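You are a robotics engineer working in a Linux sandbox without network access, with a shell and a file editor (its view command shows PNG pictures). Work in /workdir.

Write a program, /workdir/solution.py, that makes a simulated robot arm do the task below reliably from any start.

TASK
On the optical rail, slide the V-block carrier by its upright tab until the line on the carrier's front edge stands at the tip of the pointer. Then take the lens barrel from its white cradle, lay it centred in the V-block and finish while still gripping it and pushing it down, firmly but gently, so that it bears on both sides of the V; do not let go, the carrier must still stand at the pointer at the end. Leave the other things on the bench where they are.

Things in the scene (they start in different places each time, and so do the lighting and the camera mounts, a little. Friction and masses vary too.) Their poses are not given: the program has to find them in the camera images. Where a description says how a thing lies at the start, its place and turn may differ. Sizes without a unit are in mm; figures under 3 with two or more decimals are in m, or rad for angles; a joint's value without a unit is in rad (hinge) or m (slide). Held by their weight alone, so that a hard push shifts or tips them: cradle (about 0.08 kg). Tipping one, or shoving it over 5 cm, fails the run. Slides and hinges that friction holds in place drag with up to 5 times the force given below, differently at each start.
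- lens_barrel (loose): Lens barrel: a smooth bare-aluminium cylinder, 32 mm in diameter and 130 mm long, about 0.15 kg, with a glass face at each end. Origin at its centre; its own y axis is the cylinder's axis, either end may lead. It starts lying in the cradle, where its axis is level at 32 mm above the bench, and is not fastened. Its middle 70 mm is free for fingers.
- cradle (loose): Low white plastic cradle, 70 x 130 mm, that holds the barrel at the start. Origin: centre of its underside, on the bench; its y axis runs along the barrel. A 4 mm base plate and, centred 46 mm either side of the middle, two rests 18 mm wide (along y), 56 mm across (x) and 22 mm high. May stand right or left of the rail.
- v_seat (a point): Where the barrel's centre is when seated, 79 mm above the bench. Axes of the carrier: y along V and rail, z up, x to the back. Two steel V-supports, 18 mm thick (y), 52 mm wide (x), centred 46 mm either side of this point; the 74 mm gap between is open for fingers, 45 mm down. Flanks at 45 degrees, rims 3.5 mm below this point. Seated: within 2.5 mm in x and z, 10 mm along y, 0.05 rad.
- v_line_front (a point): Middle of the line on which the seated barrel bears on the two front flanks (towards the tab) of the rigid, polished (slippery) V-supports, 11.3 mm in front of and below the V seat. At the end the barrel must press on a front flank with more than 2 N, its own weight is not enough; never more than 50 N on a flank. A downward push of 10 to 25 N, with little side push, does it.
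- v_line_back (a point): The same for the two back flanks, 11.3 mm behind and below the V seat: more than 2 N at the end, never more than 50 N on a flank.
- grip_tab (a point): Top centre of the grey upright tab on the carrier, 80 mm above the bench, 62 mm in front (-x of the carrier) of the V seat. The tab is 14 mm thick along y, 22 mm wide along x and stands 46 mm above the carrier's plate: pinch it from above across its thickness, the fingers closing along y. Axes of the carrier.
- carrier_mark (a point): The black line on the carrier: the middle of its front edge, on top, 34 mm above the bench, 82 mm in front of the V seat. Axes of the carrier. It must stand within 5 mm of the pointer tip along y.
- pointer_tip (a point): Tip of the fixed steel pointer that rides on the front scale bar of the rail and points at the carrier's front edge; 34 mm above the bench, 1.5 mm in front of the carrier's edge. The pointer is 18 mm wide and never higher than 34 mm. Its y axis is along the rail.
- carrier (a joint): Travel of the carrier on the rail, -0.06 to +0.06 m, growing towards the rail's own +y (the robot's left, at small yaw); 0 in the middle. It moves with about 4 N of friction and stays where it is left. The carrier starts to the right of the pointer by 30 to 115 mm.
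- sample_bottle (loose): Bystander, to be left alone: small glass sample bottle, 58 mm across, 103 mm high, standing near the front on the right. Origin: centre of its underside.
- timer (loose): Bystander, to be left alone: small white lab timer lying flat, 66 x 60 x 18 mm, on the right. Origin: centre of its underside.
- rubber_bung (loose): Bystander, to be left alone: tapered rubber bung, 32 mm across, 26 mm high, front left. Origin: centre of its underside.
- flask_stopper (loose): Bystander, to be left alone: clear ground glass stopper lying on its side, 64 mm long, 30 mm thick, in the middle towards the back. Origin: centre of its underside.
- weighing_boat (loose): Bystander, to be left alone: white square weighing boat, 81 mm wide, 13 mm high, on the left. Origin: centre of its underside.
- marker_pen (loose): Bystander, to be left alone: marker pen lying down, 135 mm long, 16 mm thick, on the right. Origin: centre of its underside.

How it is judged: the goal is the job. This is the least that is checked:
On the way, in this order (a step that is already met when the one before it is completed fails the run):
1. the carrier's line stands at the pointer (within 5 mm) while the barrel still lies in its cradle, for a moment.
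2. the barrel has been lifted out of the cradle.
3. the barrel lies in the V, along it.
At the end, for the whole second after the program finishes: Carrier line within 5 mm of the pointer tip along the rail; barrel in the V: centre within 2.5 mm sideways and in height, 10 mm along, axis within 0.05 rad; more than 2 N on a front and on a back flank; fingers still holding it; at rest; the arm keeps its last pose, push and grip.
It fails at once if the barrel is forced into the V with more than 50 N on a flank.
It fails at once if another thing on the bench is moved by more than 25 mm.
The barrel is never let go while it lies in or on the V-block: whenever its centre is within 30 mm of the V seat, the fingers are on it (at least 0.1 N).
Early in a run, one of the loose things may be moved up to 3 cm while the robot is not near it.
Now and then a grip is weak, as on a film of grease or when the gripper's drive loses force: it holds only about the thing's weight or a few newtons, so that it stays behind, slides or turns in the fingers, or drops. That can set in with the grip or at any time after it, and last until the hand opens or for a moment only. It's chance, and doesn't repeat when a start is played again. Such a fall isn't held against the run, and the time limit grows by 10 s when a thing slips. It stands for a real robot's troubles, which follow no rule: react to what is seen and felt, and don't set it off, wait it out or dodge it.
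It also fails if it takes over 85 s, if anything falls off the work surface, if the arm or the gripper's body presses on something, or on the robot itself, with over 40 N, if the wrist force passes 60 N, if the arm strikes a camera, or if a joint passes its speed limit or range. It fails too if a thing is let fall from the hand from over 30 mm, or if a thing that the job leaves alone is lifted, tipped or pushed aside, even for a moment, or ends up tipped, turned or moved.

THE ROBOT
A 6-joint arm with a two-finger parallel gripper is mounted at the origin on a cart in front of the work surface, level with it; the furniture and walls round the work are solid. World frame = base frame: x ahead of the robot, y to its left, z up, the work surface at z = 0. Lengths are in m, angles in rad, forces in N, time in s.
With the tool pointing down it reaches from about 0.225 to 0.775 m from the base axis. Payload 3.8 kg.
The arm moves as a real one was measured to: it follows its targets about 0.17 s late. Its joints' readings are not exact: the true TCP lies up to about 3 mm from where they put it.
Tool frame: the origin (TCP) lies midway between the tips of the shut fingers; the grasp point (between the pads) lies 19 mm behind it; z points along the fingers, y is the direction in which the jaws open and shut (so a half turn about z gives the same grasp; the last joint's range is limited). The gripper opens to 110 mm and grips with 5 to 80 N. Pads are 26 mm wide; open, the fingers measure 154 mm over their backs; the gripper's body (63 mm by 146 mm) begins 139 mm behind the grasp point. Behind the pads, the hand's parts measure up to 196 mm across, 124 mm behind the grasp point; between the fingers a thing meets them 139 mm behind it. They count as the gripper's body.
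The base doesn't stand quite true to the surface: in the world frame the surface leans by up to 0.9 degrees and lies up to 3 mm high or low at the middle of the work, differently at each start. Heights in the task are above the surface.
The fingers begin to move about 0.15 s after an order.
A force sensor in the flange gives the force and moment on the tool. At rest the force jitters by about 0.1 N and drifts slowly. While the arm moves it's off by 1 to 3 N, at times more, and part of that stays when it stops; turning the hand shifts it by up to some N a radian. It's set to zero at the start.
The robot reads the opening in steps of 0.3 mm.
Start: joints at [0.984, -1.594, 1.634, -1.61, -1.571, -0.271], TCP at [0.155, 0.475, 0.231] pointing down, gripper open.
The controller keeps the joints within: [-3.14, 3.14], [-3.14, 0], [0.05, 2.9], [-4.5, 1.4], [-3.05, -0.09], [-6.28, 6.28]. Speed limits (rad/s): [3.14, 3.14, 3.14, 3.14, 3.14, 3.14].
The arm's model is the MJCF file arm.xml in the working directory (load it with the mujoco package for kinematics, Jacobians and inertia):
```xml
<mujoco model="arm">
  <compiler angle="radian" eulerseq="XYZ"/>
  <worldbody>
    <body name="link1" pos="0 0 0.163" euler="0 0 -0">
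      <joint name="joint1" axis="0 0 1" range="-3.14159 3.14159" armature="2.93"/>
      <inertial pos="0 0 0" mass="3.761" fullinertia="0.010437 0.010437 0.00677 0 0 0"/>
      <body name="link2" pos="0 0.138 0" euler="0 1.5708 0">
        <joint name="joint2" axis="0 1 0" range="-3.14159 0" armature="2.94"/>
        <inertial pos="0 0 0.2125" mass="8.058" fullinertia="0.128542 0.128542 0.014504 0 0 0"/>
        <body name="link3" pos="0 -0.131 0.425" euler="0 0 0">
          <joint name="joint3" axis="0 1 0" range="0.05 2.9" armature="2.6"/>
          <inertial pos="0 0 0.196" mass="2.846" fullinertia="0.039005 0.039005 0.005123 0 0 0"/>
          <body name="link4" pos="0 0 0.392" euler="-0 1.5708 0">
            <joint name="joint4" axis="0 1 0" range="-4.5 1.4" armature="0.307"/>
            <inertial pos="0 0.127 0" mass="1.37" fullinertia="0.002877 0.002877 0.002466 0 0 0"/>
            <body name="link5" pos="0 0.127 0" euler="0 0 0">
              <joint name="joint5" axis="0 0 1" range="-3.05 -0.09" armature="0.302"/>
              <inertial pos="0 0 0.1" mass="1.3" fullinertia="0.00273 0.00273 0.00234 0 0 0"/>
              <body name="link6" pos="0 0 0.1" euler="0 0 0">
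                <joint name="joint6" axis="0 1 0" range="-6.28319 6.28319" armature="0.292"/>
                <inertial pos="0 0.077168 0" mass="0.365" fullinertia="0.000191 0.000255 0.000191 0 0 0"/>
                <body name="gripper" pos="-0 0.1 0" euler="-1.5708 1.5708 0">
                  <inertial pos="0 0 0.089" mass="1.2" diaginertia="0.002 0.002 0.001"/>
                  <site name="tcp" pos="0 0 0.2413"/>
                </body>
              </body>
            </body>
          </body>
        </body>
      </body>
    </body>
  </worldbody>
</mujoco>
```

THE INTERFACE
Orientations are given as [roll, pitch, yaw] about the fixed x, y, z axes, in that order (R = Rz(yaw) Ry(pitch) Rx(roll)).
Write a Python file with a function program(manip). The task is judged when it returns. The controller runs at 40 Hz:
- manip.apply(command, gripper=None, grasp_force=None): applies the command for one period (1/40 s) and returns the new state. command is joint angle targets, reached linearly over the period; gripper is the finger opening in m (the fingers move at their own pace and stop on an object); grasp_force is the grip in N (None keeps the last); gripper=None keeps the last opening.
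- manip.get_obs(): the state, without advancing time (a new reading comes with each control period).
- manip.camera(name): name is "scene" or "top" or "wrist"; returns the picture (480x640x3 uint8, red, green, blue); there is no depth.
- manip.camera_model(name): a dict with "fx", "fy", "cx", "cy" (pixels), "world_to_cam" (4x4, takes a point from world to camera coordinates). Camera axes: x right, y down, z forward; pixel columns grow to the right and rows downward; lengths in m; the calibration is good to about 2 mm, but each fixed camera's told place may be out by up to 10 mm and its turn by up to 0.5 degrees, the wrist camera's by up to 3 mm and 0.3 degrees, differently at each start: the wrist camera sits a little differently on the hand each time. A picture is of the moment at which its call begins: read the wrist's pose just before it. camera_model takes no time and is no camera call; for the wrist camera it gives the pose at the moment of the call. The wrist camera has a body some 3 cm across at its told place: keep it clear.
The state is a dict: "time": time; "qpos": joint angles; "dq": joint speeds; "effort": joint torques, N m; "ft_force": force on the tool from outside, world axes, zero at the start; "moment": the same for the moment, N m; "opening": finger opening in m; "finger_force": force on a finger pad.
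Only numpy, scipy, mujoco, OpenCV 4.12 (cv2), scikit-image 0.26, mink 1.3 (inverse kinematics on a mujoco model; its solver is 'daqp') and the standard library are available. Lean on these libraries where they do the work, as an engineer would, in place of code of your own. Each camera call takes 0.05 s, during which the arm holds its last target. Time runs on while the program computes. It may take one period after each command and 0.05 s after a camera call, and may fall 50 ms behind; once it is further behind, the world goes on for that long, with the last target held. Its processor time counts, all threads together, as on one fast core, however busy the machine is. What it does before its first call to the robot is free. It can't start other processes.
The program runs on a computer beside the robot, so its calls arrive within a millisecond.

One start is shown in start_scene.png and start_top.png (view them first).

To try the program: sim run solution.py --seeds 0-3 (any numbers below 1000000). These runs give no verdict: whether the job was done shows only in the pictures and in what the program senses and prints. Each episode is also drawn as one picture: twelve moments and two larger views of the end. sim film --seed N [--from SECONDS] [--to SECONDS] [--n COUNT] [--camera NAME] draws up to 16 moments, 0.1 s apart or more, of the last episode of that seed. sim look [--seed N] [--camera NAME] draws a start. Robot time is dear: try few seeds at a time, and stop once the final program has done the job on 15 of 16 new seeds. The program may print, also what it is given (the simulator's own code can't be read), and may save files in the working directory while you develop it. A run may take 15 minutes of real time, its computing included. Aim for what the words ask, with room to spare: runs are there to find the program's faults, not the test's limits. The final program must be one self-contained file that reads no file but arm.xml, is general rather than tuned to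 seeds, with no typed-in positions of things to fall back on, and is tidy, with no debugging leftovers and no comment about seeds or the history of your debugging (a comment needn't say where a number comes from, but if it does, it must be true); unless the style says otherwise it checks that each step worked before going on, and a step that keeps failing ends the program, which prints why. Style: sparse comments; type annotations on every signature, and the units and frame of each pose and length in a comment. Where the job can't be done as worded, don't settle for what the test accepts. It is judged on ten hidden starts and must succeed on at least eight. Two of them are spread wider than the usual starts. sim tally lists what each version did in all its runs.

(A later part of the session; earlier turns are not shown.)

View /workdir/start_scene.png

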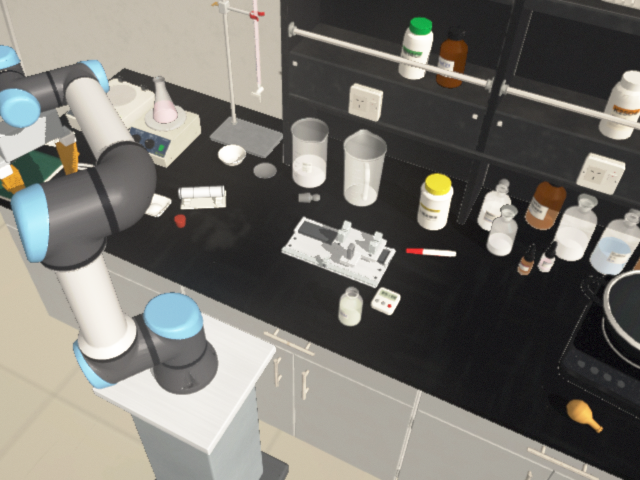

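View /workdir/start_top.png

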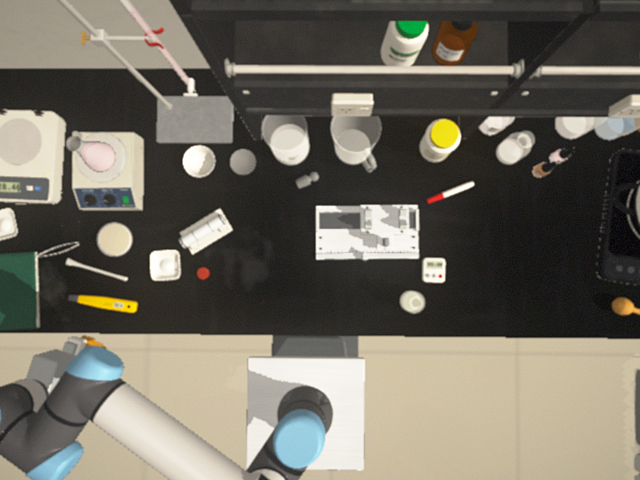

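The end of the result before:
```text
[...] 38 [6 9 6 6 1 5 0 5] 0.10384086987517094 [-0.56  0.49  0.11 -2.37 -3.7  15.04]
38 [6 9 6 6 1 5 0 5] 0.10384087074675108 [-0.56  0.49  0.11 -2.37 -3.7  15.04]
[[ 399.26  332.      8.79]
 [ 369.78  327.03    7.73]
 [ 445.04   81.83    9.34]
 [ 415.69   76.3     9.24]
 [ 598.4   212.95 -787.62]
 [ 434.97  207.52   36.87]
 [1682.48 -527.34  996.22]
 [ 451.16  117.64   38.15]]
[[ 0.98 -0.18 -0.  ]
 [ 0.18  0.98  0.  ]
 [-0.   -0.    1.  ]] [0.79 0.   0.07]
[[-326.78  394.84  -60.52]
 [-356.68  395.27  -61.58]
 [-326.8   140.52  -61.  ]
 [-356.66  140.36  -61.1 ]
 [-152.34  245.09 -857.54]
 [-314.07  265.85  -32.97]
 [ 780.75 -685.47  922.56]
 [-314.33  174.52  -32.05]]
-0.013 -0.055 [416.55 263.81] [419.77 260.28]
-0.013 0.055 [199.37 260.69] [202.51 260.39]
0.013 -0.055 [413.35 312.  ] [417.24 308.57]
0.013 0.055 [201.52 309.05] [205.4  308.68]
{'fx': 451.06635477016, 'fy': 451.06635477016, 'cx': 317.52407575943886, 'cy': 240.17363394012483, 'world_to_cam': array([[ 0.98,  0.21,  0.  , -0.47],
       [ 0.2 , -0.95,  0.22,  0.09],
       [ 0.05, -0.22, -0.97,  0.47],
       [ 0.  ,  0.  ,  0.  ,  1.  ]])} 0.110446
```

```bash
cd /workdir; cat >> dev/tri.py <<'E'
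zc=(P[5,2]+P[7,2])/2
for k in(4,6):
    P[k]=back(W[7],pts[k][0],zc)
    P[k]=least_squares(lambda p:proj(W[7],np.r_[p,zc],c)-pts[k][0],P[k,:2],x_scale=1e-3).x.tolist()+[zc]
O=P[4:].mean(0); O=O+R[:,1]*((P[:4].mean(0)-O)@R[:,1])-R[:,2]*0.036; print((P-O)@R*1000,O)
def rect(w,z,res=.00025):
    X,Y=np.meshgrid(np.arange(.05,-.125,-res),np.arange(.15,-.15,-res),indexing='ij')
    uv=proj(w,(np.stack([X,Y,np.full_like(X,z)],-1).reshape(-1,3)@R.T+O),c).reshape(*X.shape,2).astype('f4')
    im=cv2.remap(w['img'][...,::-1].copy(),uv,None,cv2.INTER_CUBIC)
    for x in range(-120,50,10): r=int((.05-x/1000)/res); cv2.line(im,(0,r),(14,r),(0,255,0)); cv2.putText(im,str(x),(16,r+4),0,.35,(0,255,0))
    for y in range(-140,150,10): r=int((.15-y/1000)/res); cv2.line(im,(r,0),(r,14),(0,255,0)); cv2.putText(im,str(y),(r-10,26),0,.3,(0,255,0))
    return im
cv2.imwrite('m.png',np.vstack([rect(W[7],.034),rect(W[2],.034)]))
cv2.imwrite('m2.png',np.vstack([rect(W[1],.034),rect(W[4],.034)]))
E
python3 dev/tri.py | tail -8
```

View /workdir/m.png

View /workdir/m2.png

```text
[[ -45.11  127.09    7.99]
 [ -75.    127.52    6.92]
 [ -45.12 -127.23    7.51]
 [ -74.99 -127.39    7.41]
 [  32.54   -1.75   36.18]
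 [ -32.39   -1.89   35.54]
 [  32.51  -93.43   35.82]
 [ -32.66  -93.23   36.46]] [0.47 0.22 0.  ]
```

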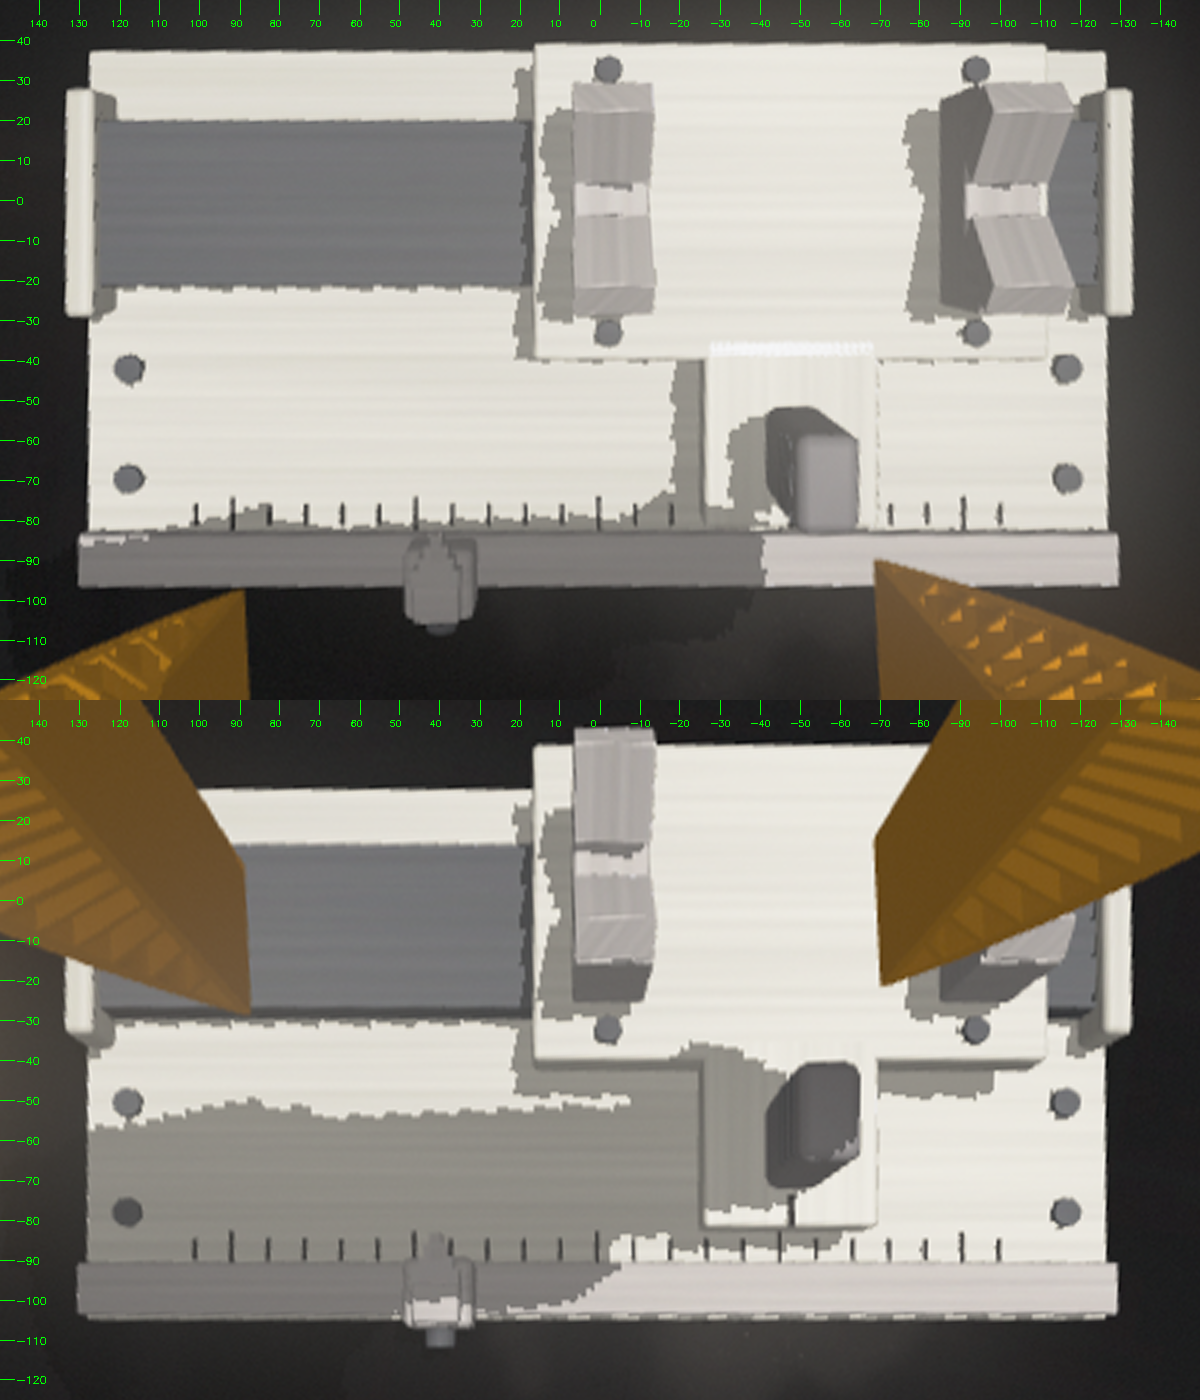

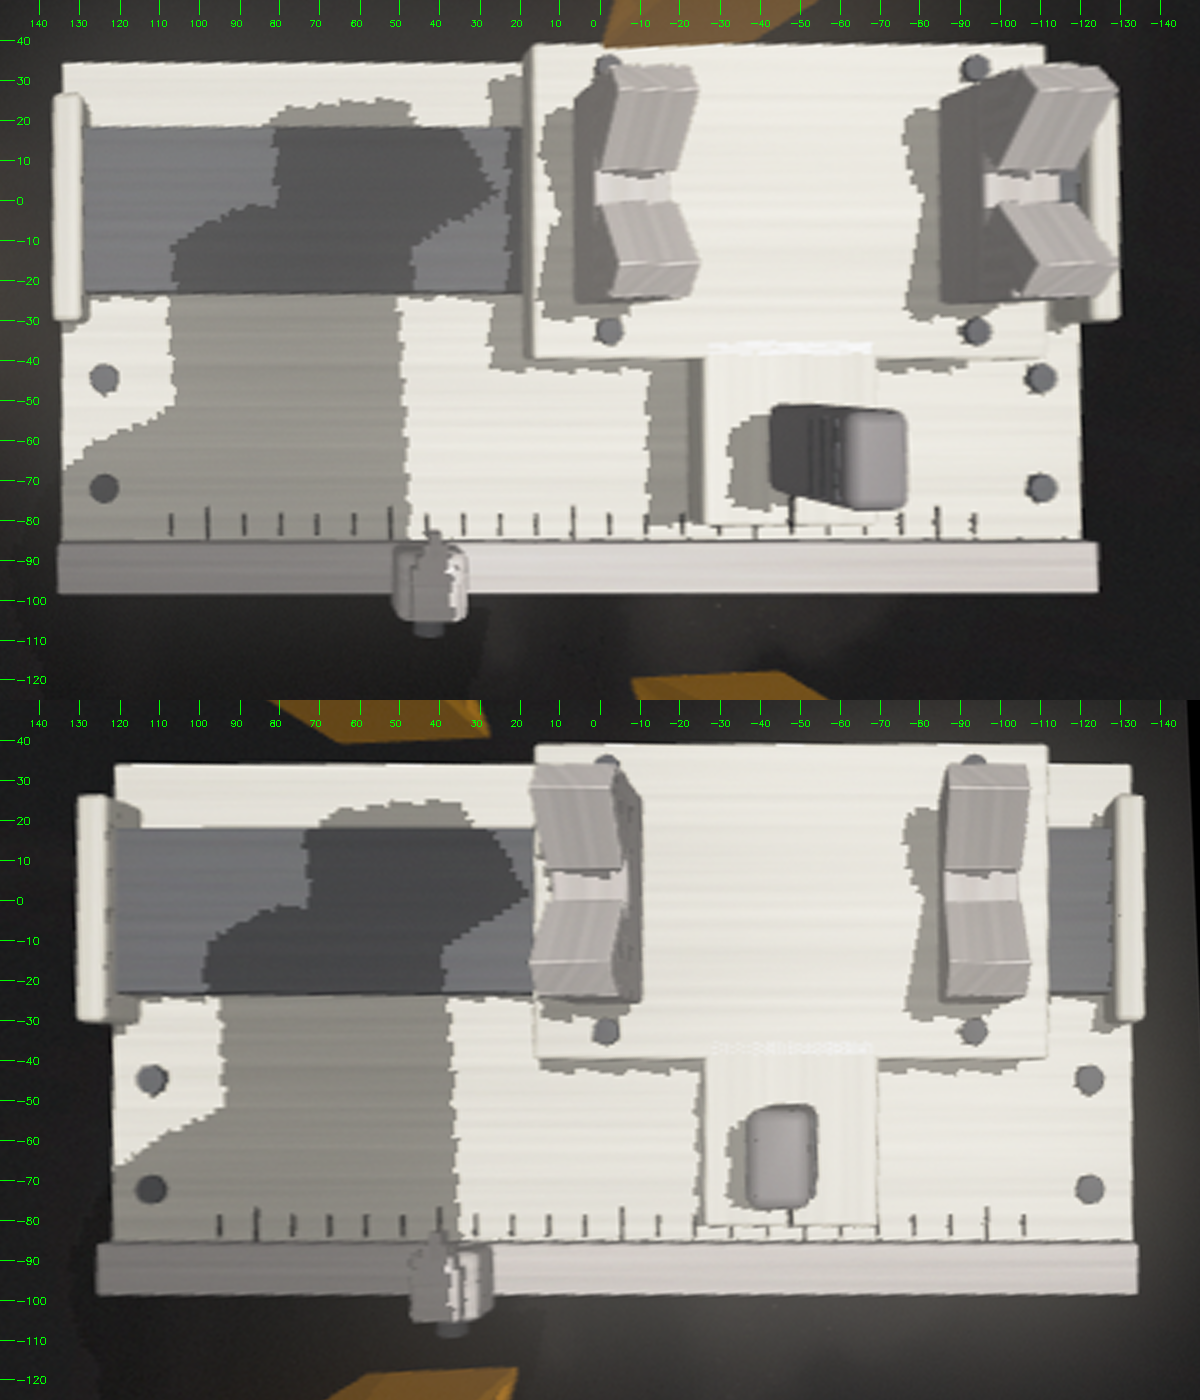

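```bash
cd /workdir; cat > dev/b.py <<'E'
import cv2,numpy as np,pickle
o=pickle.load(open('dev/ex_426.pkl','rb')); W=o['w']
z=lambda im,x,y,w,h,f: cv2.resize(im[y:y+h,x:x+w,::-1],None,fx=f,fy=f,interpolation=cv2.INTER_CUBIC)
a=np.hstack([z(W[10]['img'],180,160,280,230,3),z(W[11]['img'],260,160,150,230,3)])
b=np.hstack([z(o['top']['img'],200,90,215,200,3),z(o['scene']['img'],230,90,215,200,3)])
cv2.imwrite('m.png',np.vstack([a,b]))
E
python3 dev/b.py
```

View /workdir/m.png

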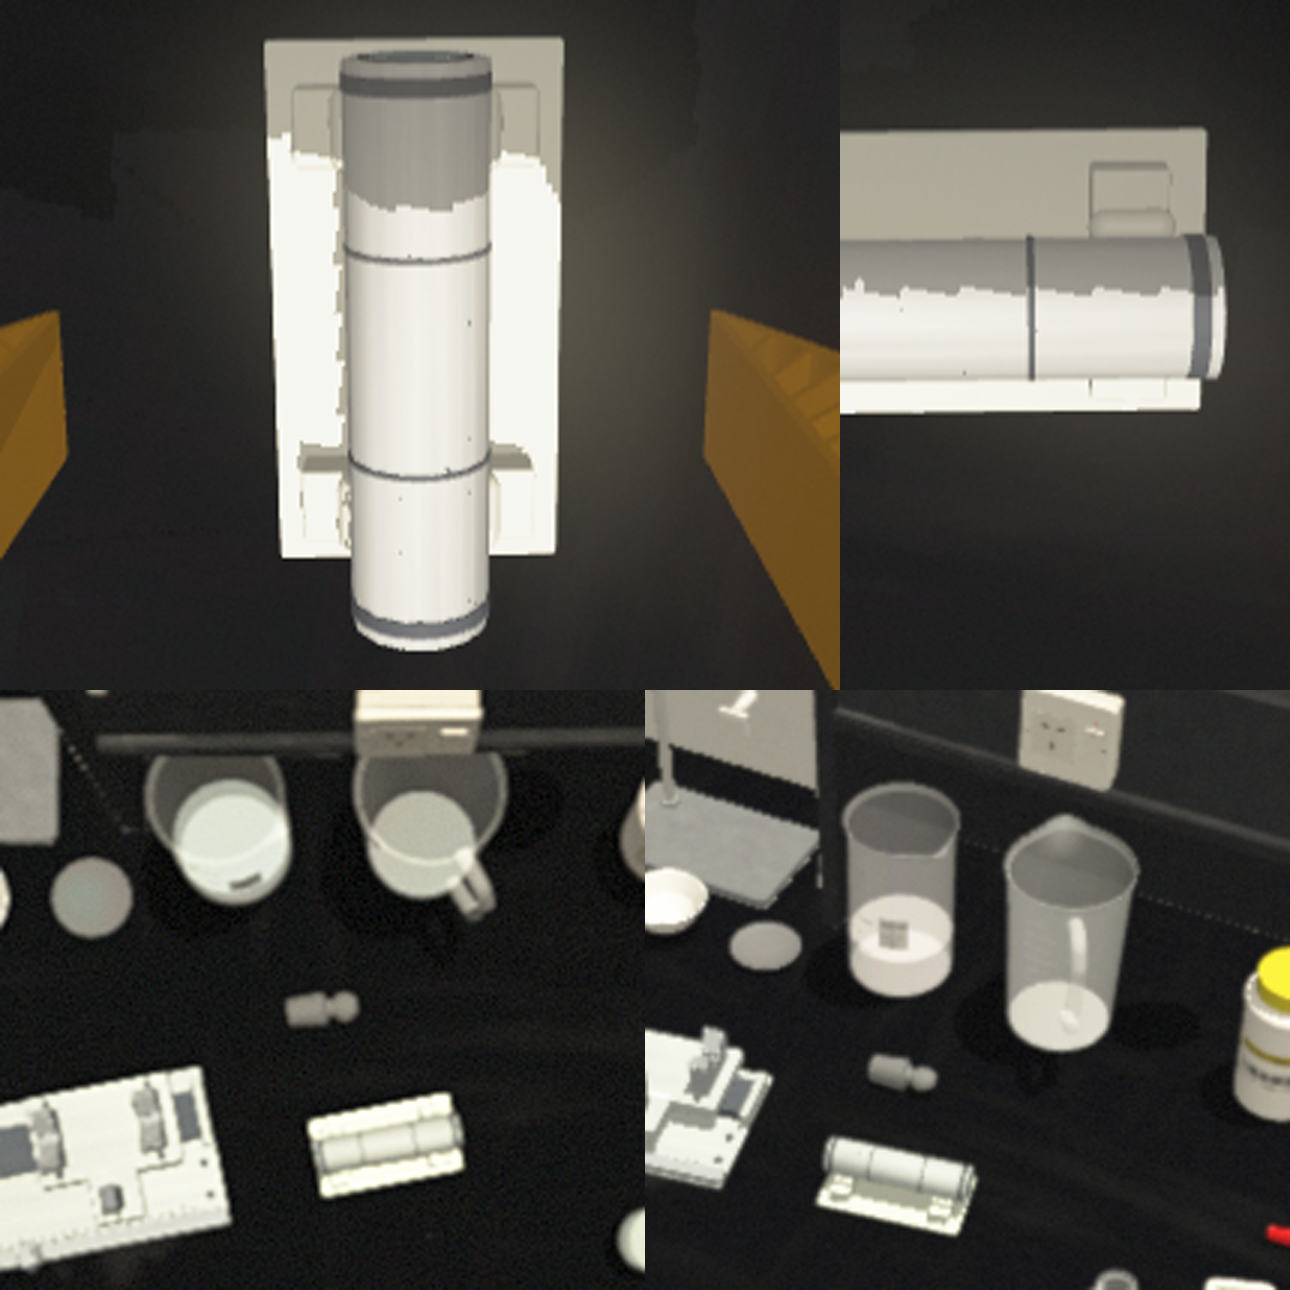

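```bash
cd /workdir; cat > dev/b.py <<'E'
import cv2,numpy as np,pickle
np.set_printoptions(precision=4,suppress=True,linewidth=150)
o=pickle.load(open('dev/ex_426.pkl','rb')); W=o['w']
def ray(w,uv):
    cm=w['cm']; C=np.linalg.inv(cm['world_to_cam']); d=C[:3,:3]@[(uv[0]-cm['cx'])/cm['fx'],(uv[1]-cm['cy'])/cm['fy'],1]; return C[:3,3],d/np.linalg.norm(d)
def tri(*rs):
    A=sum(np.eye(3)-np.outer(d,d) for _,d in rs); b=sum((np.eye(3)-np.outer(d,d))@c for c,d in rs); return np.linalg.solve(A,b)
t=lambda x,y:ray(o['top'],(200+x/3,90+(y-690)/3)); s=lambda x,y:ray(o['scene'],(230+(x-645)/3,90+(y-690)/3))
print('beaker rim',tri(t(216,795),s(901,820)),'jug rim',tri(t(430,790),s(1071,868)),'handle',tri(t(478,895),s(1076,925)))
def back(w,uv,z):
    c,d=ray(w,uv); return c+d*(z-c[2])/d[2]
f=lambda x,y:(180+(x-1)/3,160+(y-1)/3)
P=[back(W[10],f(*p),0.048) for p in[(415,70),(415,88),(416,261),(419,478),(420,631),(420,650)]]
for p in P: print((p-(P[2]+P[3])/2)@[-.16,.987,0]*1000)
print(back(o['top'],(270,205),0.03))
E
python3 dev/b.py
```

```text
beaker rim [0.7278 0.0518 0.1868] jug rim [ 0.7285 -0.1197  0.1898] handle [ 0.6426 -0.1575  0.203 ]
63.48237638760764
59.87135767402882
24.032527811249633
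-24.032527811249643
-60.207142311300196
-64.84069047873803
[0.549  0.0819 0.03  ]
```

```bash
cd /workdir; cat > solution.py <<'E'
"""Slide the V-block carrier to the pointer, then seat the lens barrel in the V and keep pushing on it.

Lengths are in m, angles in rad, forces in N. A pose is a 4x4 matrix, in the world frame unless noted.
Rail frame: origin on the bench under the V seat at mid travel, x to the back, y along the rail, z up.
Barrel frame: origin at its centre, y along its axis, x level.
"""
from dataclasses import dataclass
from itertools import permutations
from typing import Any, Callable

import cv2
import mink
import mujoco
import numpy as np
from scipy.ndimage import map_coordinates, maximum_filter, maximum_filter1d, uniform_filter1d
from scipy.optimize import least_squares, minimize
from scipy.spatial.transform import Rotation
from skimage.feature import peak_local_max

Array = np.ndarray
PERIOD = 1 / 40  # s
TRIES = 4

# Tool frame, m.
OPEN = 0.110
PAD_HALF_WIDTH = 0.013
GRASP_DEPTH = 0.019  # grasp point behind the TCP
CAMERA_OFFSET = 0.074  # wrist camera beside the TCP, along -x

# Rail frame, m; the carrier's parts are given at zero travel.
RAIL_SIZE = (0.145, 0.280)
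RAIL_MIDDLE = np.array([-0.031, 0.0, 0.0])
BASE_SCREWS = np.array([[x, y, 0.0075] for x in (-0.045, -0.075) for y in (-0.128, 0.128)])
CARRIER_SCREWS = np.array([[x, y, 0.036] for x in (-0.0328, 0.0328) for y in (-0.046, 0.046)])
TRAVEL = 0.060
TAB_X, TAB_TOP, TAB_THICKNESS = -0.062, 0.080, 0.014
POINTER_WIDTH, POINTER_BODY_Z = 0.018, 0.026
SEAT_Z = 0.079

# Barrel frame, m.
RADIUS = 0.016
RINGS = np.array([-0.060, -0.024, 0.024, 0.060])  # dark rings, along y
RING_HALF_WIDTHS = np.array([0.002, 0.0005, 0.0005, 0.002])
CRADLE_SIZE = (0.070, 0.130)
CRADLE_AXIS_Z = 0.032  # above the bench

CLEAR_Z = 0.135  # m, world: TCP height that clears the rail and the bystanders
TAB_GRIP, BARREL_GRIP, FULL_GRIP = 25.0, 60.0, 80.0  # N
PUSH, PROOF_PUSH = 17.0, 12.0  # N
LINE_TOLERANCE = 0.0015  # m, along the rail


class Failure(Exception):
    """A step did not work."""


def frame(position: Any, yaw: float = 0.0, tilt: float = 0.0) -> Array:
    """Pose at position (m), tilted about x and then turned about z, in the parent frame."""
    pose = np.eye(4)
    pose[:3, :3] = Rotation.from_euler("xz", [tilt, yaw]).as_matrix()
    pose[:3, 3] = position
    return pose


def transform(pose: Array, points: Any) -> Array:
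    """Points (m) from the pose's frame to its parent frame."""
    return np.asarray(points) @ pose[:3, :3].T + pose[:3, 3]


def at_height(pose: Array, z: float) -> Array:
    """The same world pose at height z (m)."""
    moved = pose.copy()
    moved[2, 3] = z
    return moved


def heading(pose: Array) -> float:
    """Turn of a world pose's y axis about the vertical."""
    return float(np.arctan2(-pose[0, 1], pose[1, 1]))


def jaws_along(thing: Array, position: Any) -> Array:
    """World TCP pose at position (m, the thing's frame), pointing down, closing along the thing's y."""
    return thing @ frame(position, np.pi, np.pi)


def jaws_across(thing: Array, position: Any) -> Array:
    """World TCP pose at position (m, the thing's frame), pointing down, closing along the thing's x."""
    return thing @ frame(position, -np.pi / 2, np.pi)


# ---------------------------------------------------------------- vision

@dataclass
class View:
    rgb: Array
    model: dict
    world_to_cam: Array  # 4x4, m
    tcp: Array  # world pose at the moment of the picture

    def __post_init__(self) -> None:
        self.log_grey = np.log(cv2.cvtColor(self.rgb, cv2.COLOR_RGB2GRAY).astype(np.float32) + 10)

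    def project(self, points: Array) -> Array:
        """Pixels (column, row) of world points (m)."""
        p = transform(self.world_to_cam, points)
        return p[..., :2] / p[..., 2:] * [self.model["fx"], self.model["fy"]] + [self.model["cx"], self.model["cy"]]

    def sample(self, points: Array) -> Array:
        """Log brightness at world points (m)."""
        uv = self.project(points)
        return map_coordinates(self.log_grey, [uv[..., 1], uv[..., 0]], order=1, mode="nearest")

    def rectify(self, plane: Array, xs: Array, ys: Array) -> Array:
        """Log brightness on the even grid xs by ys (m) in the xy plane of a world pose."""
        m = self.model
        camera = np.array([[m["fx"], 0, m["cx"]], [0, m["fy"], m["cy"]], [0, 0, 1]])
        grid = np.array([[0, xs[1] - xs[0], xs[0]], [ys[1] - ys[0], 0, ys[0]], [0, 0, 0], [0, 0, 1]])
        return cv2.warpPerspective(self.log_grey, camera @ (self.world_to_cam @ plane)[:3] @ grid, (len(ys), len(xs)),
                                   flags=cv2.INTER_LINEAR | cv2.WARP_INVERSE_MAP, borderMode=cv2.BORDER_REPLICATE)


@dataclass
class Rail:
    pose: Array  # world pose of the rail frame
    carrier: float  # m, rail y of the carrier's line
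    pointer: float  # m, rail y of the pointer's tip


def find_rail_and_cradle(top: View) -> tuple[Array, Array]:
    """Rough world poses on the bench of the rail and the cradle: bright rectangles within the arm's reach."""
    step = 0.004  # m
    xs, ys = np.arange(0.24, 0.72, step), np.arange(-0.50, 0.50, step)  # m, world
    grid = np.stack(np.meshgrid(xs, ys, indexing="ij"), -1)
    picture = top.rectify(frame([0, 0, 0.015]), xs, ys)
    bench, white = np.percentile(picture, [40, 98])
    bright = np.clip(2.5 * (picture - bench) / (white - bench) - 0.8, 0, 1).astype(np.float32)
    free = np.ones(bright.shape, bool)

    def outside(points: Array, yaw: float, size: tuple[float, float]) -> Array:
        """Distance (m) of xy points from the edge of a turned rectangle about the origin, negative inside."""
        return (np.abs(points @ frame(0, yaw)[:2, :2]) - np.array(size) / 2).max(-1)

    poses = []
    for name, size in (("rail", RAIL_SIZE), ("cradle", CRADLE_SIZE)):
        span = step * np.arange(-(n := int(np.hypot(*size) / 2 / step) + 5), n + 1)
        patch = np.stack(np.meshgrid(span, span, indexing="ij"), -1)
        found = []
        for yaw in np.radians(np.arange(-90, 90, 3)):
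            distance = outside(patch, yaw, size)
            body, rim = distance < 0, (distance > 0.002) & (distance < 0.016)
            match = free * cv2.filter2D(bright, -1, (body / body.sum() - rim / rim.sum()).astype(np.float32))
            found.append((match.max(), yaw, *grid.reshape(-1, 2)[match.argmax()]))
        score, yaw, x, y = max(found)
        if score < 0.55:
            raise Failure(f"the {name} is not to be seen from above")
        free &= outside(grid - [x, y], yaw, size) > 0.03
        poses.append(frame([x, y, 0], yaw))
    return poses[0] @ frame(-RAIL_MIDDLE), poses[1]


def mount_error(view: View, opening: float) -> Array:
    """Shift (m, camera frame) that puts the orange fingertips where the wrist picture shows them."""
    orange = cv2.inRange(cv2.cvtColor(view.rgb, cv2.COLOR_RGB2HSV), (10, 130, 45), (28, 255, 255))
    orange = cv2.morphologyEx(orange, cv2.MORPH_OPEN, np.ones((2, 2), np.uint8), anchor=(0, 0)) > 0
    shifts = []
    for side in (-1, 1):
        corner = transform(view.tcp, [-PAD_HALF_WIDTH, side * opening / 2, 0])
        u, v = view.project(corner)
        left, upper = int(u) - 16, int(v) - 16
        rows, columns = np.nonzero(orange[upper:upper + 32, left:left + 32])
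        if len(rows) < 10:
            raise Failure("the fingertips are not in the wrist picture")
        inner = side * (side * columns[rows < rows.min() + 6]).max()
        depth = transform(view.world_to_cam, corner)[2]
        shifts.append(np.array([left + inner - u, upper + rows.min() - 0.5 - v, 0]) * depth / view.model["fx"])
    if np.linalg.norm(shifts[0] - shifts[1]) > 0.005:
        raise Failure("the two fingertips disagree about the camera's mount")
    return np.mean(shifts, axis=0)


def find_screws(view: View, plane: Array, xs: Array, ys: Array, radius: float) -> tuple[Array, Array]:
    """Dark discs of that radius (m) in a world plane: their places (m, the plane's frame) and contrasts."""
    picture = view.rectify(plane, xs, ys)
    r = radius / (xs[1] - xs[0])
    soft = cv2.GaussianBlur(picture, (0, 0), 0.15 * r)
    angles = np.linspace(0, 2 * np.pi, 16, endpoint=False)
    ring = np.stack([np.sin(angles), np.cos(angles)], -1) * r
    inner, outer = ([np.roll(soft, tuple(np.round(k * d).astype(int)), (0, 1)) for d in ring] for k in (0.65, 1.35))
    steps = np.sort(np.clip(np.subtract(outer, inner), -0.5, 0.35), axis=0)
    contrast = cv2.GaussianBlur(steps[:13].mean(0), (0, 0), 0.2 * r)
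    i, j = peak_local_max(contrast, min_distance=int(r), threshold_abs=0.08, num_peaks=25).T
    return np.stack([xs[i], ys[j], np.zeros(len(i))], -1), contrast[i, j]


def fit_rail(view: View, guess: Array) -> Rail:
    """Rail, carrier and pointer from a wrist picture, given a rough world pose of the rail."""
    step = 0.0005  # m
    plane = guess @ frame([0, 0, BASE_SCREWS[0, 2]])
    spots, contrast = find_screws(view, plane, np.arange(-0.11, -0.01, step), np.arange(-0.165, 0.165, step), 0.004)
    flat, model = spots[:, 0] + 1j * spots[:, 1], BASE_SCREWS[:, 0] + 1j * BASE_SCREWS[:, 1]
    best, base = 0.0, []
    for a, b in permutations(range(len(flat)), 2):
        similarity = (flat[b] - flat[a]) / (model[1] - model[0])
        if abs(abs(similarity) - 1) > 0.05 or abs(np.angle(similarity)) > 0.15:
            continue
        for anchor in model[::2]:
            gaps = np.abs(flat[a] + similarity * (model[:, None] - anchor) - flat)
            pairs = [(k, gaps[k].argmin()) for k in range(4) if gaps[k].min() < 0.002]
            score = sum(contrast[n] for _, n in pairs)
            if len(pairs) >= 3 and score > best:
                best, base = score, pairs
    if not base:
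        raise Failure("the rail's screws were not found")
    points = BASE_SCREWS[[k for k, _ in base]]
    pixels = view.project(transform(plane, spots[[n for _, n in base]]))

    def misfit(p: Array) -> Array:
        """Pixel errors for the rail's world x, y, z (m) and yaw, and the carrier's travel (m)."""
        moved = points + np.outer(np.arange(len(points)) >= len(base), [0, p[4], 0])
        return (view.project(transform(frame(p[:3], p[3]), moved)) - pixels).ravel()

    fit = least_squares(misfit, [*guess[:3, 3], heading(guess), 0.0], x_scale=0.001).x
    plane = frame(fit[:3], fit[3]) @ frame([0, 0, CARRIER_SCREWS[0, 2]])
    spots, contrast = find_screws(view, plane, np.arange(-0.045, 0.045, step), np.arange(-0.125, 0.125, step), 0.0035)
    best, carrier = 0.0, []
    for travel in (spots[:, 1:2] - CARRIER_SCREWS[:2, 1]).ravel():
        gaps = np.linalg.norm(CARRIER_SCREWS[:, None] + [0, travel, 0] - spots, axis=-1)
        pairs = [(k, gaps[k].argmin()) for k in range(4) if gaps[k].min() < 0.0025]
        score = sum(contrast[n] for _, n in pairs)
        if len({k % 2 for k, _ in pairs}) == 2 and abs(travel) < TRAVEL + 0.005 and score > best:
            best, carrier, fit[4] = score, pairs, travel
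    if not carrier:
        raise Failure("the carrier's screws were not found")
    points = np.vstack([points, CARRIER_SCREWS[[k for k, _ in carrier]]])
    pixels = np.vstack([pixels, view.project(transform(plane, spots[[n for _, n in carrier]]))])
    fit = least_squares(misfit, fit, x_scale=0.001, loss="soft_l1", f_scale=0.5).x
    pose = frame(fit[:3], fit[3])
    return Rail(pose, float(fit[4]), find_pointer(view, pose))


def find_pointer(view: View, rail: Array) -> float:
    """Rail y (m) of the pointer, whose body overhangs the scale bar's front edge against the dark bench."""
    step = 0.00025  # m
    ys = np.arange(-0.09, 0.09, step)
    strip = view.rectify(rail @ frame([0, 0, POINTER_BODY_Z]), np.arange(-0.105, -0.101, step), ys).mean(0)
    rise = np.gradient(uniform_filter1d(strip, 12)) * 12
    half = round(POINTER_WIDTH / 2 / step)
    up, down = np.roll(rise, half), -np.roll(rise, -half)
    score = uniform_filter1d(np.sqrt(np.clip(up, 0, None) * np.clip(down, 0, None)), 5)
    if score.max() < 0.25:
        raise Failure("the pointer was not found")
    return float(ys[score.argmax()])


def ring_contrast(view: View, barrel: Array, half_span: float) -> Array:
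    """Darkness of each ring for a world pose of the barrel, over +-half_span (m) of its visible width."""
    eye = transform(np.linalg.inv(view.world_to_cam @ barrel), [0, 0, 0])
    angles = np.arctan2(eye[0], eye[2]) + np.arcsin(np.linspace(-half_span, half_span, 17) / RADIUS)
    along = RINGS + np.outer([-1, -0.6, 0.6, 1], RING_HALF_WIDTHS) + np.outer([-1, 0, 0, 1], [0.001] * 4)
    points = np.stack(np.broadcast_arrays(RADIUS * np.sin(angles), along[..., None], RADIUS * np.cos(angles)), -1)
    before, first, second, after = view.sample(transform(barrel, points))
    return np.tanh(2 * ((before + after - first - second) / 2 - 0.3 * np.abs(before - after))).mean(-1)


def polish(cost: Callable[[Array], float], start: Array, steps: Array) -> Array:
    simplex = np.vstack([np.zeros(len(start)), np.eye(len(start))])
    options = {"initial_simplex": simplex, "xatol": 0.03, "fatol": 1e-3, "maxfev": 250}
    return start + steps * minimize(lambda u: cost(start + steps * u), simplex[0], method="Nelder-Mead", options=options).x


def find_barrel(view: View, near: Array, reach: float, turn: float, heights: list[float]) -> Array | None:
    """World pose of the level barrel within reach (m) and turn of a world pose, near one of the world heights (m)."""
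    step = 0.001  # m
    xs, ys = np.arange(-reach - 0.015, reach + 0.015, step), np.arange(-reach - 0.07, reach + 0.07, step)
    shifts = np.round(RINGS / step).astype(int)
    guesses = []
    for z in heights:
        for yaw in heading(near) + np.arange(-turn, turn + 0.01, 0.08):
            plane = frame([*near[:2, 3], z + 0.8 * RADIUS], yaw)
            picture = view.rectify(plane, xs, ys)
            thin, thick = (np.minimum(np.roll(picture, n, 1), np.roll(picture, -n, 1)) - picture for n in (2, 3))
            thin, thick = (uniform_filter1d(maximum_filter1d(np.clip(r, 0, 0.4), 3, 1), 26, 0) for r in (thin, thick))
            rings = [np.roll(r, -n, 1) for r, n in zip((thick, thin, thin, thick), shifts)]
            score = (np.min(rings, 0) + np.mean(rings, 0))[15:-15, 70:-70]
            i, j = np.unravel_index(score.argmax(), score.shape)
            guesses.append((score[i, j], *transform(plane, [xs[i + 15], ys[j + 70], 0])[:2], z, yaw))
    best, found = 0.0, None
    for _, x, y, z, yaw in sorted(guesses, reverse=True)[:3]:
        def pose(p: Array) -> Array:
            return frame([x, y, z], yaw) @ frame(p[:3], p[3])

        def cost(p: Array) -> float:
            return -ring_contrast(view, pose(p), 0.0155).mean()

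        steps = np.array([0.002, 0.001, 0.003, 0.03])
        barrel = pose(polish(cost, polish(cost, np.zeros(4), steps), steps))
        contrast = ring_contrast(view, barrel, 0.0155)
        if contrast.min() > 0.25 and contrast.mean() > best:
            best, found = contrast.mean(), barrel
    return found


def find_in_hand(view: View) -> Array | None:
    """Pose of the gripped barrel in the tool frame."""
    nominal = np.linalg.inv(jaws_across(np.eye(4), [0, 0, -GRASP_DEPTH]))

    def pose(p: Array) -> Array:
        """For a slide along the barrel and up the fingers (m), and a turn between the pads."""
        return nominal @ frame([0, p[0], p[1]], 0, p[2])

    def cost(p: Array) -> float:
        return -ring_contrast(view, view.tcp @ pose(p), 0.008).mean()

    steps = np.array([0.001, 0.002, 0.02])
    for slide, depth, turns in ((0.006, 0.008, [0.0]), (0.014, 0.020, [-0.3, -0.15, 0.0, 0.15, 0.3])):
        grid = [np.array([y, z, a]) for y in np.arange(-slide, slide, 0.0012) for z in np.arange(-depth, depth, 0.003) for a in turns]
        fit = polish(cost, polish(cost, min(grid, key=cost), steps), steps)
        if ring_contrast(view, view.tcp @ pose(fit), 0.008).min() > 0.25:
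            return pose(fit)
    return None


# ---------------------------------------------------------------- arm

class Arm:
    def __init__(self, manip: Any) -> None:
        self.manip = manip
        self.config = mink.Configuration(mujoco.MjModel.from_xml_path("arm.xml"))
        self.task = mink.FrameTask("tcp", "site", position_cost=1.0, orientation_cost=1.0)
        self.state = manip.get_obs()
        self.joints = np.array(self.state["qpos"])
        self.target = self.tcp()  # world pose last ordered
        self.mount = np.zeros(3)  # m, camera frame: correction of the wrist camera's told place
        self.zero = np.zeros(6)

    def tcp(self) -> Array:
        """World pose of the TCP by the joint readings."""
        self.config.update(self.state["qpos"])
        return self.config.get_transform_frame_to_world("tcp", "site").as_matrix()

    def wrench(self) -> Array:
        """Force (N) and moment (N m) since the last tare, world axes."""
        return np.r_[self.state["ft_force"], self.state["moment"]] - self.zero

    def tare(self) -> None:
        readings = []
        for _ in range(6):
            self.hold(PERIOD)
            readings.append(self.wrench())
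        self.zero = self.zero + np.mean(readings, axis=0)

    def step(self, target: Array) -> None:
        """Order a world TCP pose for one period."""
        self.config.update(self.joints)
        self.task.set_target(mink.SE3.from_matrix(target))
        for _ in range(2):
            self.config.integrate_inplace(mink.solve_ik(self.config, [self.task], 1.0, "daqp", damping=1e-6), 1.0)
        if np.abs(self.config.q - self.joints).max() > 2.8 * PERIOD:
            raise Failure("the move would be too fast for a joint")
        self.joints, self.target = self.config.q.copy(), target
        self.state = self.manip.apply(self.joints)

    def hold(self, seconds: float) -> None:
        for _ in range(round(seconds / PERIOD)):
            self.state = self.manip.apply(self.joints)

    def move(self, goal: Array, speed: float = 0.3, stop: Callable[[], bool] | None = None, settle: float = 0.3) -> bool:
        """Go straight to a world TCP pose at a mean speed (m/s); False if stop() ended the move early."""
        start = self.target
        turn = Rotation.from_matrix(goal[:3, :3] @ start[:3, :3].T).as_rotvec()
        shift = goal[:3, 3] - start[:3, 3]
        distance = np.linalg.norm(shift)
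        seconds = max(distance / speed, np.linalg.norm(turn) / 1.0, np.sqrt(5 * distance), 0.2)
        count = int(np.ceil(seconds / PERIOD))
        for k in range(1, count + round(settle / PERIOD) + 1):
            share = (1 - np.cos(np.pi * min(k / count, 1))) / 2
            pose = frame(start[:3, 3] + share * shift)
            pose[:3, :3] = Rotation.from_rotvec(share * turn).as_matrix() @ start[:3, :3]
            self.step(pose)
            if stop is not None and stop():
                return False
        return True

    def lower(self, goal: Array, speed: float) -> bool:
        """Move down to a world TCP pose; on a touch, back off and return False."""
        self.tare()
        if self.move(goal, speed, stop=lambda: self.wrench()[2] > 5.0):
            return True
        touch = self.tcp()
        self.move(at_height(touch, touch[2, 3] + 0.002))
        return False

    def rise(self, speed: float = 0.3) -> None:
        if self.target[2, 3] < CLEAR_Z:
            self.move(at_height(self.target, CLEAR_Z), speed, settle=0.0)

    def order_fingers(self, opening: float, force: float | None = None) -> None:
        """Order an opening (m) without waiting for it."""
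        self.state = self.manip.apply(self.joints, gripper=opening, grasp_force=force)

    def fingers(self, opening: float, force: float | None = None) -> None:
        """Order an opening (m) and wait for the fingers to stop."""
        self.order_fingers(opening, force)
        self.hold(0.25)
        for _ in range(20):
            before = self.state["opening"]
            self.hold(0.1)
            if abs(self.state["opening"] - before) < 0.0004:
                return

    def look(self, name: str = "wrist") -> View:
        self.state = self.manip.get_obs()
        model = self.manip.camera_model(name)
        correction = frame(self.mount if name == "wrist" else 0)
        return View(self.manip.camera(name), model, correction @ np.array(model["world_to_cam"]), self.tcp())


# ---------------------------------------------------------------- the job

def survey_rail(arm: Arm, guess: Array, y: float) -> Rail:
    """Measure the rail from above rail y (m), given a rough world pose of it."""
    arm.rise()
    arm.order_fingers(OPEN)
    for dx, dy in ((0, 0), (0, -0.025), (-0.01, 0.025), (0.01, 0)):  # m, rail frame: other views move the shadows
        arm.move(jaws_along(guess, [dx - CAMERA_OFFSET, y + dy, CLEAR_Z]), settle=0.4)
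        try:
            if not arm.mount.any():
                arm.mount = mount_error(arm.look(), arm.state["opening"])
            return fit_rail(arm.look(), guess)
        except Failure as failure:
            print(f"looking again: {failure}")
    raise Failure("the rail could not be measured")


def slide_carrier(arm: Arm, rail: Rail, goal: float) -> None:
    """Pinch the tab and bring the fingers to rail y = goal (m), yielding across the rail and in height."""
    arm.order_fingers(0.045, TAB_GRIP)
    arm.move(jaws_along(rail.pose, [TAB_X, rail.carrier, TAB_TOP + 0.015]), settle=0.25)
    place = np.array([TAB_X, rail.carrier, TAB_TOP - 0.028])  # m, rail frame
    if not arm.lower(jaws_along(rail.pose, place), 0.05):
        print("the fingers touched something on the way to the tab")
        return
    arm.tare()
    arm.fingers(0.0, TAB_GRIP)
    if abs(arm.state["opening"] - TAB_THICKNESS) < 0.004:
        count = int((abs(goal - rail.carrier) / 0.04 + 0.5) / PERIOD)
        for k in range(1, count + 16):
            force = rail.pose[:3, :3].T @ arm.wrench()[:3]
            if np.linalg.norm(force) > 40:
                print("the carrier is stuck")
                arm.step(arm.tcp())
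                break
            place[::2] += 0.0001 * PERIOD * force[::2]
            place[1] = rail.carrier + (goal - rail.carrier) * (1 - np.cos(np.pi * min(k / count, 1))) / 2
            arm.step(jaws_along(rail.pose, place))
    else:
        print("the fingers missed the tab")
    arm.fingers(0.045)


def set_carrier(arm: Arm, guess: Array) -> Rail:
    """Bring the carrier's line to the pointer, given a rough world pose of the rail."""
    rail = survey_rail(arm, guess, 0.0)
    for _ in range(TRIES):
        slide_carrier(arm, rail, rail.pointer)
        rail = survey_rail(arm, rail.pose, rail.pointer)
        print(f"the line stands {1000 * (rail.carrier - rail.pointer):+.1f} mm from the pointer")
        if abs(rail.carrier - rail.pointer) < LINE_TOLERANCE:
            return rail
    raise Failure("the carrier does not stay at the pointer")


def program(manip: Any) -> None:
    arm = Arm(manip)
    try:
        rail_guess, cradle = find_rail_and_cradle(arm.look("top"))
        rail = set_carrier(arm, rail_guess)
    except Failure as failure:
        print(f"stopped: {failure}")
E
cat > dev/rec.py <<'E'

_program=program
class Rec:
    def __init__(s,m): s.m=m; s.log=[]; s.pics=[]; s.marks=[]
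    def get_obs(s): return s.m.get_obs()
    def camera_model(s,n): return s.m.camera_model(n)
    def camera(s,n):
        cm=s.m.camera_model(n); o=s.m.get_obs(); im=s.m.camera(n); s.pics.append((n,im,cm,o)); return im
    def apply(s,q,gripper=None,grasp_force=None):
        o=s.m.apply(q,gripper=gripper,grasp_force=grasp_force); s.log.append((np.array(q),gripper,grasp_force,o)); return o
def program(manip):
    import pickle,builtins
    r=Rec(manip)
    globals()['print']=lambda *a:builtins.print('[%.1f]'%(r.log[-1][3]['time'] if r.log else 0),*a)
    try: (globals().get('_test') or _program)(r)
    finally:
        n='dev/log_%05d.pkl'%int(abs(r.pics[0][2]['world_to_cam'].sum())*1e7%1e5); print(n)
        pickle.dump((r.log,r.pics),open(n,'wb'))
E
cat > dev/t1.py <<'E'
import sys,pickle,time; sys.path.insert(0,'.')
from solution import *
np.set_printoptions(precision=4,suppress=True,linewidth=150)
o=pickle.load(open('dev/ex_426.pkl','rb'))
V=lambda w:View(w['img'],w['cm'],w['cm']['world_to_cam'],w['T'])
t=time.process_time(); r,c=find_rail_and_cradle(V(o['top'])); print(r[:3,3],heading(r),c[:3,3],heading(c),time.process_time()-t)
for i in(7,1,4,0):
    v=V(o['w'][i]); m=mount_error(v,0.110446); v.world_to_cam=frame(m)@v.world_to_cam
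    t=time.process_time()
    try: R=fit_rail(v,r); print(m,R.pose[:3,3],heading(R.pose),R.carrier,R.pointer,time.process_time()-t)
    except Failure as f: print(f)
for i in(9,10,11):
    v=V(o['w'][i]); v.world_to_cam=frame(m)@v.world_to_cam
    t=time.process_time(); b=find_barrel(v,c,0.05,0.4,[.032]); print(b is not None and (b[:3,3],heading(b),ring_contrast(v,b,.0155)),time.process_time()-t)
t=time.process_time(); b=find_barrel(V(o['w'][9]),c,0.15,1.57,[.016,.032]); print(b,time.process_time()-t)
t=time.process_time(); b=find_barrel(V(o['w'][8]),r,0.15,1.57,[.016,.032]); print(b,time.process_time()-t)
E
python3 dev/t1.py
```

```text
[0.4583 0.2264 0.    ] 0.20943951023931953 [ 0.448 -0.072  0.   ] 0.15707963267948966 0.325444568
the carrier's screws were not found
the carrier's screws were not found
the carrier's screws were not found
the carrier's screws were not found
(array([ 0.4587, -0.0893,  0.0319]), 0.16483412534158678, array([0.6993, 0.5199, 0.4924, 0.6495], dtype=float32)) 0.08624356300000002
(array([ 0.4586, -0.0888,  0.0317]), 0.1639301015787848, array([0.7207, 0.6781, 0.6249, 0.7017], dtype=float32)) 0.08501284500000006
(array([ 0.459 , -0.0877,  0.0316]), 0.16879147259886373, array([0.4349, 0.7342, 0.7153, 0.7223], dtype=float32)) 0.10309446000000011
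[[ 0.9864 -0.1643  0.      0.4568]
 [ 0.1643  0.9864  0.     -0.0905]
 [ 0.      0.      1.      0.032 ]
 [ 0.      0.      0.      1.    ]] 0.47507812900000035
None 0.48581093699999967
```

```bash
cd /workdir; cat > dev/t2.py <<'E'
import sys,pickle,time; sys.path.insert(0,'.')
import solution
from solution import *
np.set_printoptions(precision=4,suppress=True,linewidth=150)
o=pickle.load(open('dev/ex_426.pkl','rb'))
V=lambda w:View(w['img'],w['cm'],w['cm']['world_to_cam'],w['T'])
r,c=find_rail_and_cradle(V(o['top']))
f=solution.find_screws
def g(*a):
    s=f(*a); print(a[1][:3,3],heading(a[1])); print(np.c_[s[0],s[1]]); return s
solution.find_screws=g
fit_rail(V(o['w'][7]),r)
E
python3 dev/t2.py
```

```text
[0.4583 0.2264 0.0075] 0.20943951023931953
[[-0.0355  0.117   0.      0.3337]
 [-0.0655  0.1185  0.      0.3334]
 [-0.0765 -0.1365  0.      0.3278]
 [-0.0465 -0.1375  0.      0.3265]
 [-0.0315 -0.0135  0.      0.2653]
 [-0.036  -0.1135  0.      0.2528]
 [-0.0985  0.1045  0.      0.2296]
 [-0.028  -0.1455  0.      0.1936]
 [-0.043  -0.0355  0.      0.1799]
 [-0.0165  0.123   0.      0.1755]
 [-0.0995  0.085   0.      0.17  ]
 [-0.1065 -0.0455  0.      0.1628]
 [-0.1065 -0.06    0.      0.161 ]
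 [-0.078  -0.06    0.      0.1607]
 [-0.1065 -0.104   0.      0.1599]
 [-0.1065  0.0235  0.      0.1564]
 [-0.0585 -0.069   0.      0.152 ]
 [-0.101   0.0485  0.      0.1511]
 [-0.1065  0.085   0.      0.1477]
 [-0.0285  0.0095  0.      0.1475]
 [-0.102   0.023   0.      0.1434]
 [-0.0575 -0.0585  0.      0.1418]
 [-0.0245  0.1305  0.      0.1383]
 [-0.037  -0.1525  0.      0.134 ]
 [-0.1    -0.0865  0.      0.1283]]
[0.4645 0.2153 0.0347] 0.16630448755194835
[[ 0.033  -0.0015  0.      0.3109]
 [-0.033  -0.094   0.      0.2752]
 [ 0.0335 -0.094   0.      0.273 ]
 [-0.0325 -0.002   0.      0.2683]
 [ 0.0305  0.019   0.      0.2186]
 [-0.04    0.118   0.      0.2139]
 [ 0.0415  0.1215  0.      0.2123]
 [ 0.0415  0.0195  0.      0.1893]
 [-0.0405 -0.1165  0.      0.1877]
 [ 0.0415 -0.115   0.      0.1859]
 [ 0.0415  0.087   0.      0.17  ]
 [ 0.0415  0.109   0.      0.1696]
 [-0.031   0.019   0.      0.1692]
 [ 0.0415  0.1005  0.      0.1684]
 [ 0.0415  0.073   0.      0.1676]
 [ 0.0415  0.0595  0.      0.1673]
 [ 0.0415  0.0645  0.      0.1671]
 [ 0.0415  0.0455  0.      0.167 ]
 [ 0.0415  0.0775  0.      0.1668]
 [ 0.0415  0.0305  0.      0.1658]
 [ 0.0415  0.05    0.      0.1642]
 [ 0.0415  0.036   0.      0.1639]
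 [ 0.025  -0.0945  0.      0.1349]
 [ 0.0185  0.0195  0.      0.1324]
 [ 0.0015  0.0095  0.      0.1314]]
Traceback (most recent call last):
  File "/workdir/dev/t2.py", line 12, in <module>
    fit_rail(V(o['w'][7]),r)
    ~~~~~~~~^^^^^^^^^^^^^^^^
  File "/workdir/solution.py", line 234, in fit_rail
    raise Failure("the carrier's screws were not found")
solution.Failure: the carrier's screws were not found
```

```bash
cd /workdir; python3 - <<'E'
s=open('solution.py').read()
s=s.replace("gaps = np.linalg.norm(CARRIER_SCREWS[:, None] + [0, travel, 0] - spots, axis=-1)","gaps = np.linalg.norm(CARRIER_SCREWS[:, None, :2] + [0, travel] - spots[:, :2], axis=-1)")
s=s.replace("""    steps = np.sort(np.clip(np.subtract(outer, inner), -0.5, 0.35), axis=0)
    contrast = cv2.GaussianBlur(steps[:13].mean(0), (0, 0), 0.2 * r)
""","""    steps = np.clip(np.subtract(outer, inner), -0.05, 0.3)
    contrast = cv2.GaussianBlur(np.minimum(steps[:8], steps[8:]).mean(0), (0, 0), 0.25 * r)
""").replace("threshold_abs=0.08","threshold_abs=0.05")
open('solution.py','w').write(s)
E
python3 dev/t2.py; python3 dev/t1.py | head -5
```

```text
[0.4583 0.2264 0.0075] 0.20943951023931953
[[-0.0355  0.117   0.      0.2704]
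 [-0.0655  0.1185  0.      0.2685]
 [-0.0765 -0.1365  0.      0.2655]
 [-0.0465 -0.1375  0.      0.2639]
 [-0.0315 -0.0135  0.      0.1953]
 [-0.0365 -0.1135  0.      0.1772]
 [-0.0985  0.1055  0.      0.1641]
 [-0.1065 -0.079   0.      0.1386]
 [-0.028  -0.1455  0.      0.1311]
 [-0.1065 -0.0595  0.      0.122 ]
 [-0.0165  0.1235  0.      0.1152]
 [-0.1065 -0.046   0.      0.1139]
 [-0.1065 -0.104   0.      0.1137]
 [-0.077  -0.0595  0.      0.1128]
 [-0.0295  0.0095  0.      0.0998]
 [-0.0425 -0.0355  0.      0.0972]
 [-0.0585 -0.0695  0.      0.0913]
 [-0.068  -0.059   0.      0.0888]
 [-0.0845  0.041   0.      0.0736]
 [-0.099   0.086   0.      0.0675]
 [-0.0855  0.0305  0.      0.0655]
 [-0.065  -0.0345  0.      0.0647]
 [-0.106  -0.015   0.      0.0623]
 [-0.055  -0.035   0.      0.0622]
 [-0.106  -0.011   0.      0.062 ]]
[0.4645 0.2153 0.0347] 0.16630448755194835
[[ 0.033  -0.0015  0.      0.2469]
 [-0.0325 -0.002   0.      0.2005]
 [-0.033  -0.094   0.      0.2004]
 [ 0.0335 -0.094   0.      0.1987]
 [-0.0405  0.118   0.      0.1751]
 [-0.0405 -0.1165  0.      0.1513]
 [ 0.0305  0.019   0.      0.1463]
 [ 0.0415  0.019   0.      0.128 ]
 [ 0.0415  0.087   0.      0.1248]
 [ 0.0415  0.064   0.      0.1237]
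 [ 0.0415 -0.115   0.      0.1235]
 [ 0.0415  0.0455  0.      0.1235]
 [ 0.0415  0.109   0.      0.1235]
 [ 0.0415  0.077   0.      0.1233]
 [ 0.0415  0.0295  0.      0.123 ]
 [ 0.0415  0.0595  0.      0.123 ]
 [ 0.0415  0.037   0.      0.1225]
 [-0.0315  0.019   0.      0.1219]
 [ 0.0415  0.1005  0.      0.1212]
 [ 0.0005 -0.088   0.      0.1083]
 [ 0.0015  0.0095  0.      0.0869]
 [-0.012   0.01    0.      0.0685]
 [ 0.0205  0.019   0.      0.0634]
 [-0.041  -0.0225  0.      0.063 ]
 [-0.02    0.0195  0.      0.0587]]
[0.4583 0.2264 0.    ] 0.20943951023931953 [ 0.448 -0.072  0.   ] 0.15707963267948966 0.29425341399999994
[-0.0013  0.0011  0.    ] [ 0.4659  0.2142 -0.0016] 0.1663253215144315 -0.047964181797645195 0.04150000000000012 0.05746652399999985
[-0.0016  0.0014  0.    ] [ 0.4661  0.2143 -0.0014] 0.16679609306653514 -0.04786901512574627 0.04175000000000012 0.04128264700000006
[-0.0021  0.0008  0.    ] [ 0.4657  0.2152 -0.0017] 0.16513015500166284 -0.047997063935642584 0.04225000000000012 0.04324205799999992
[-0.0021  0.0008  0.    ] [ 0.4671  0.2135 -0.0013] 0.16685641839125176 -0.0476963445550733 0.04175000000000012 0.038480281000000005
```

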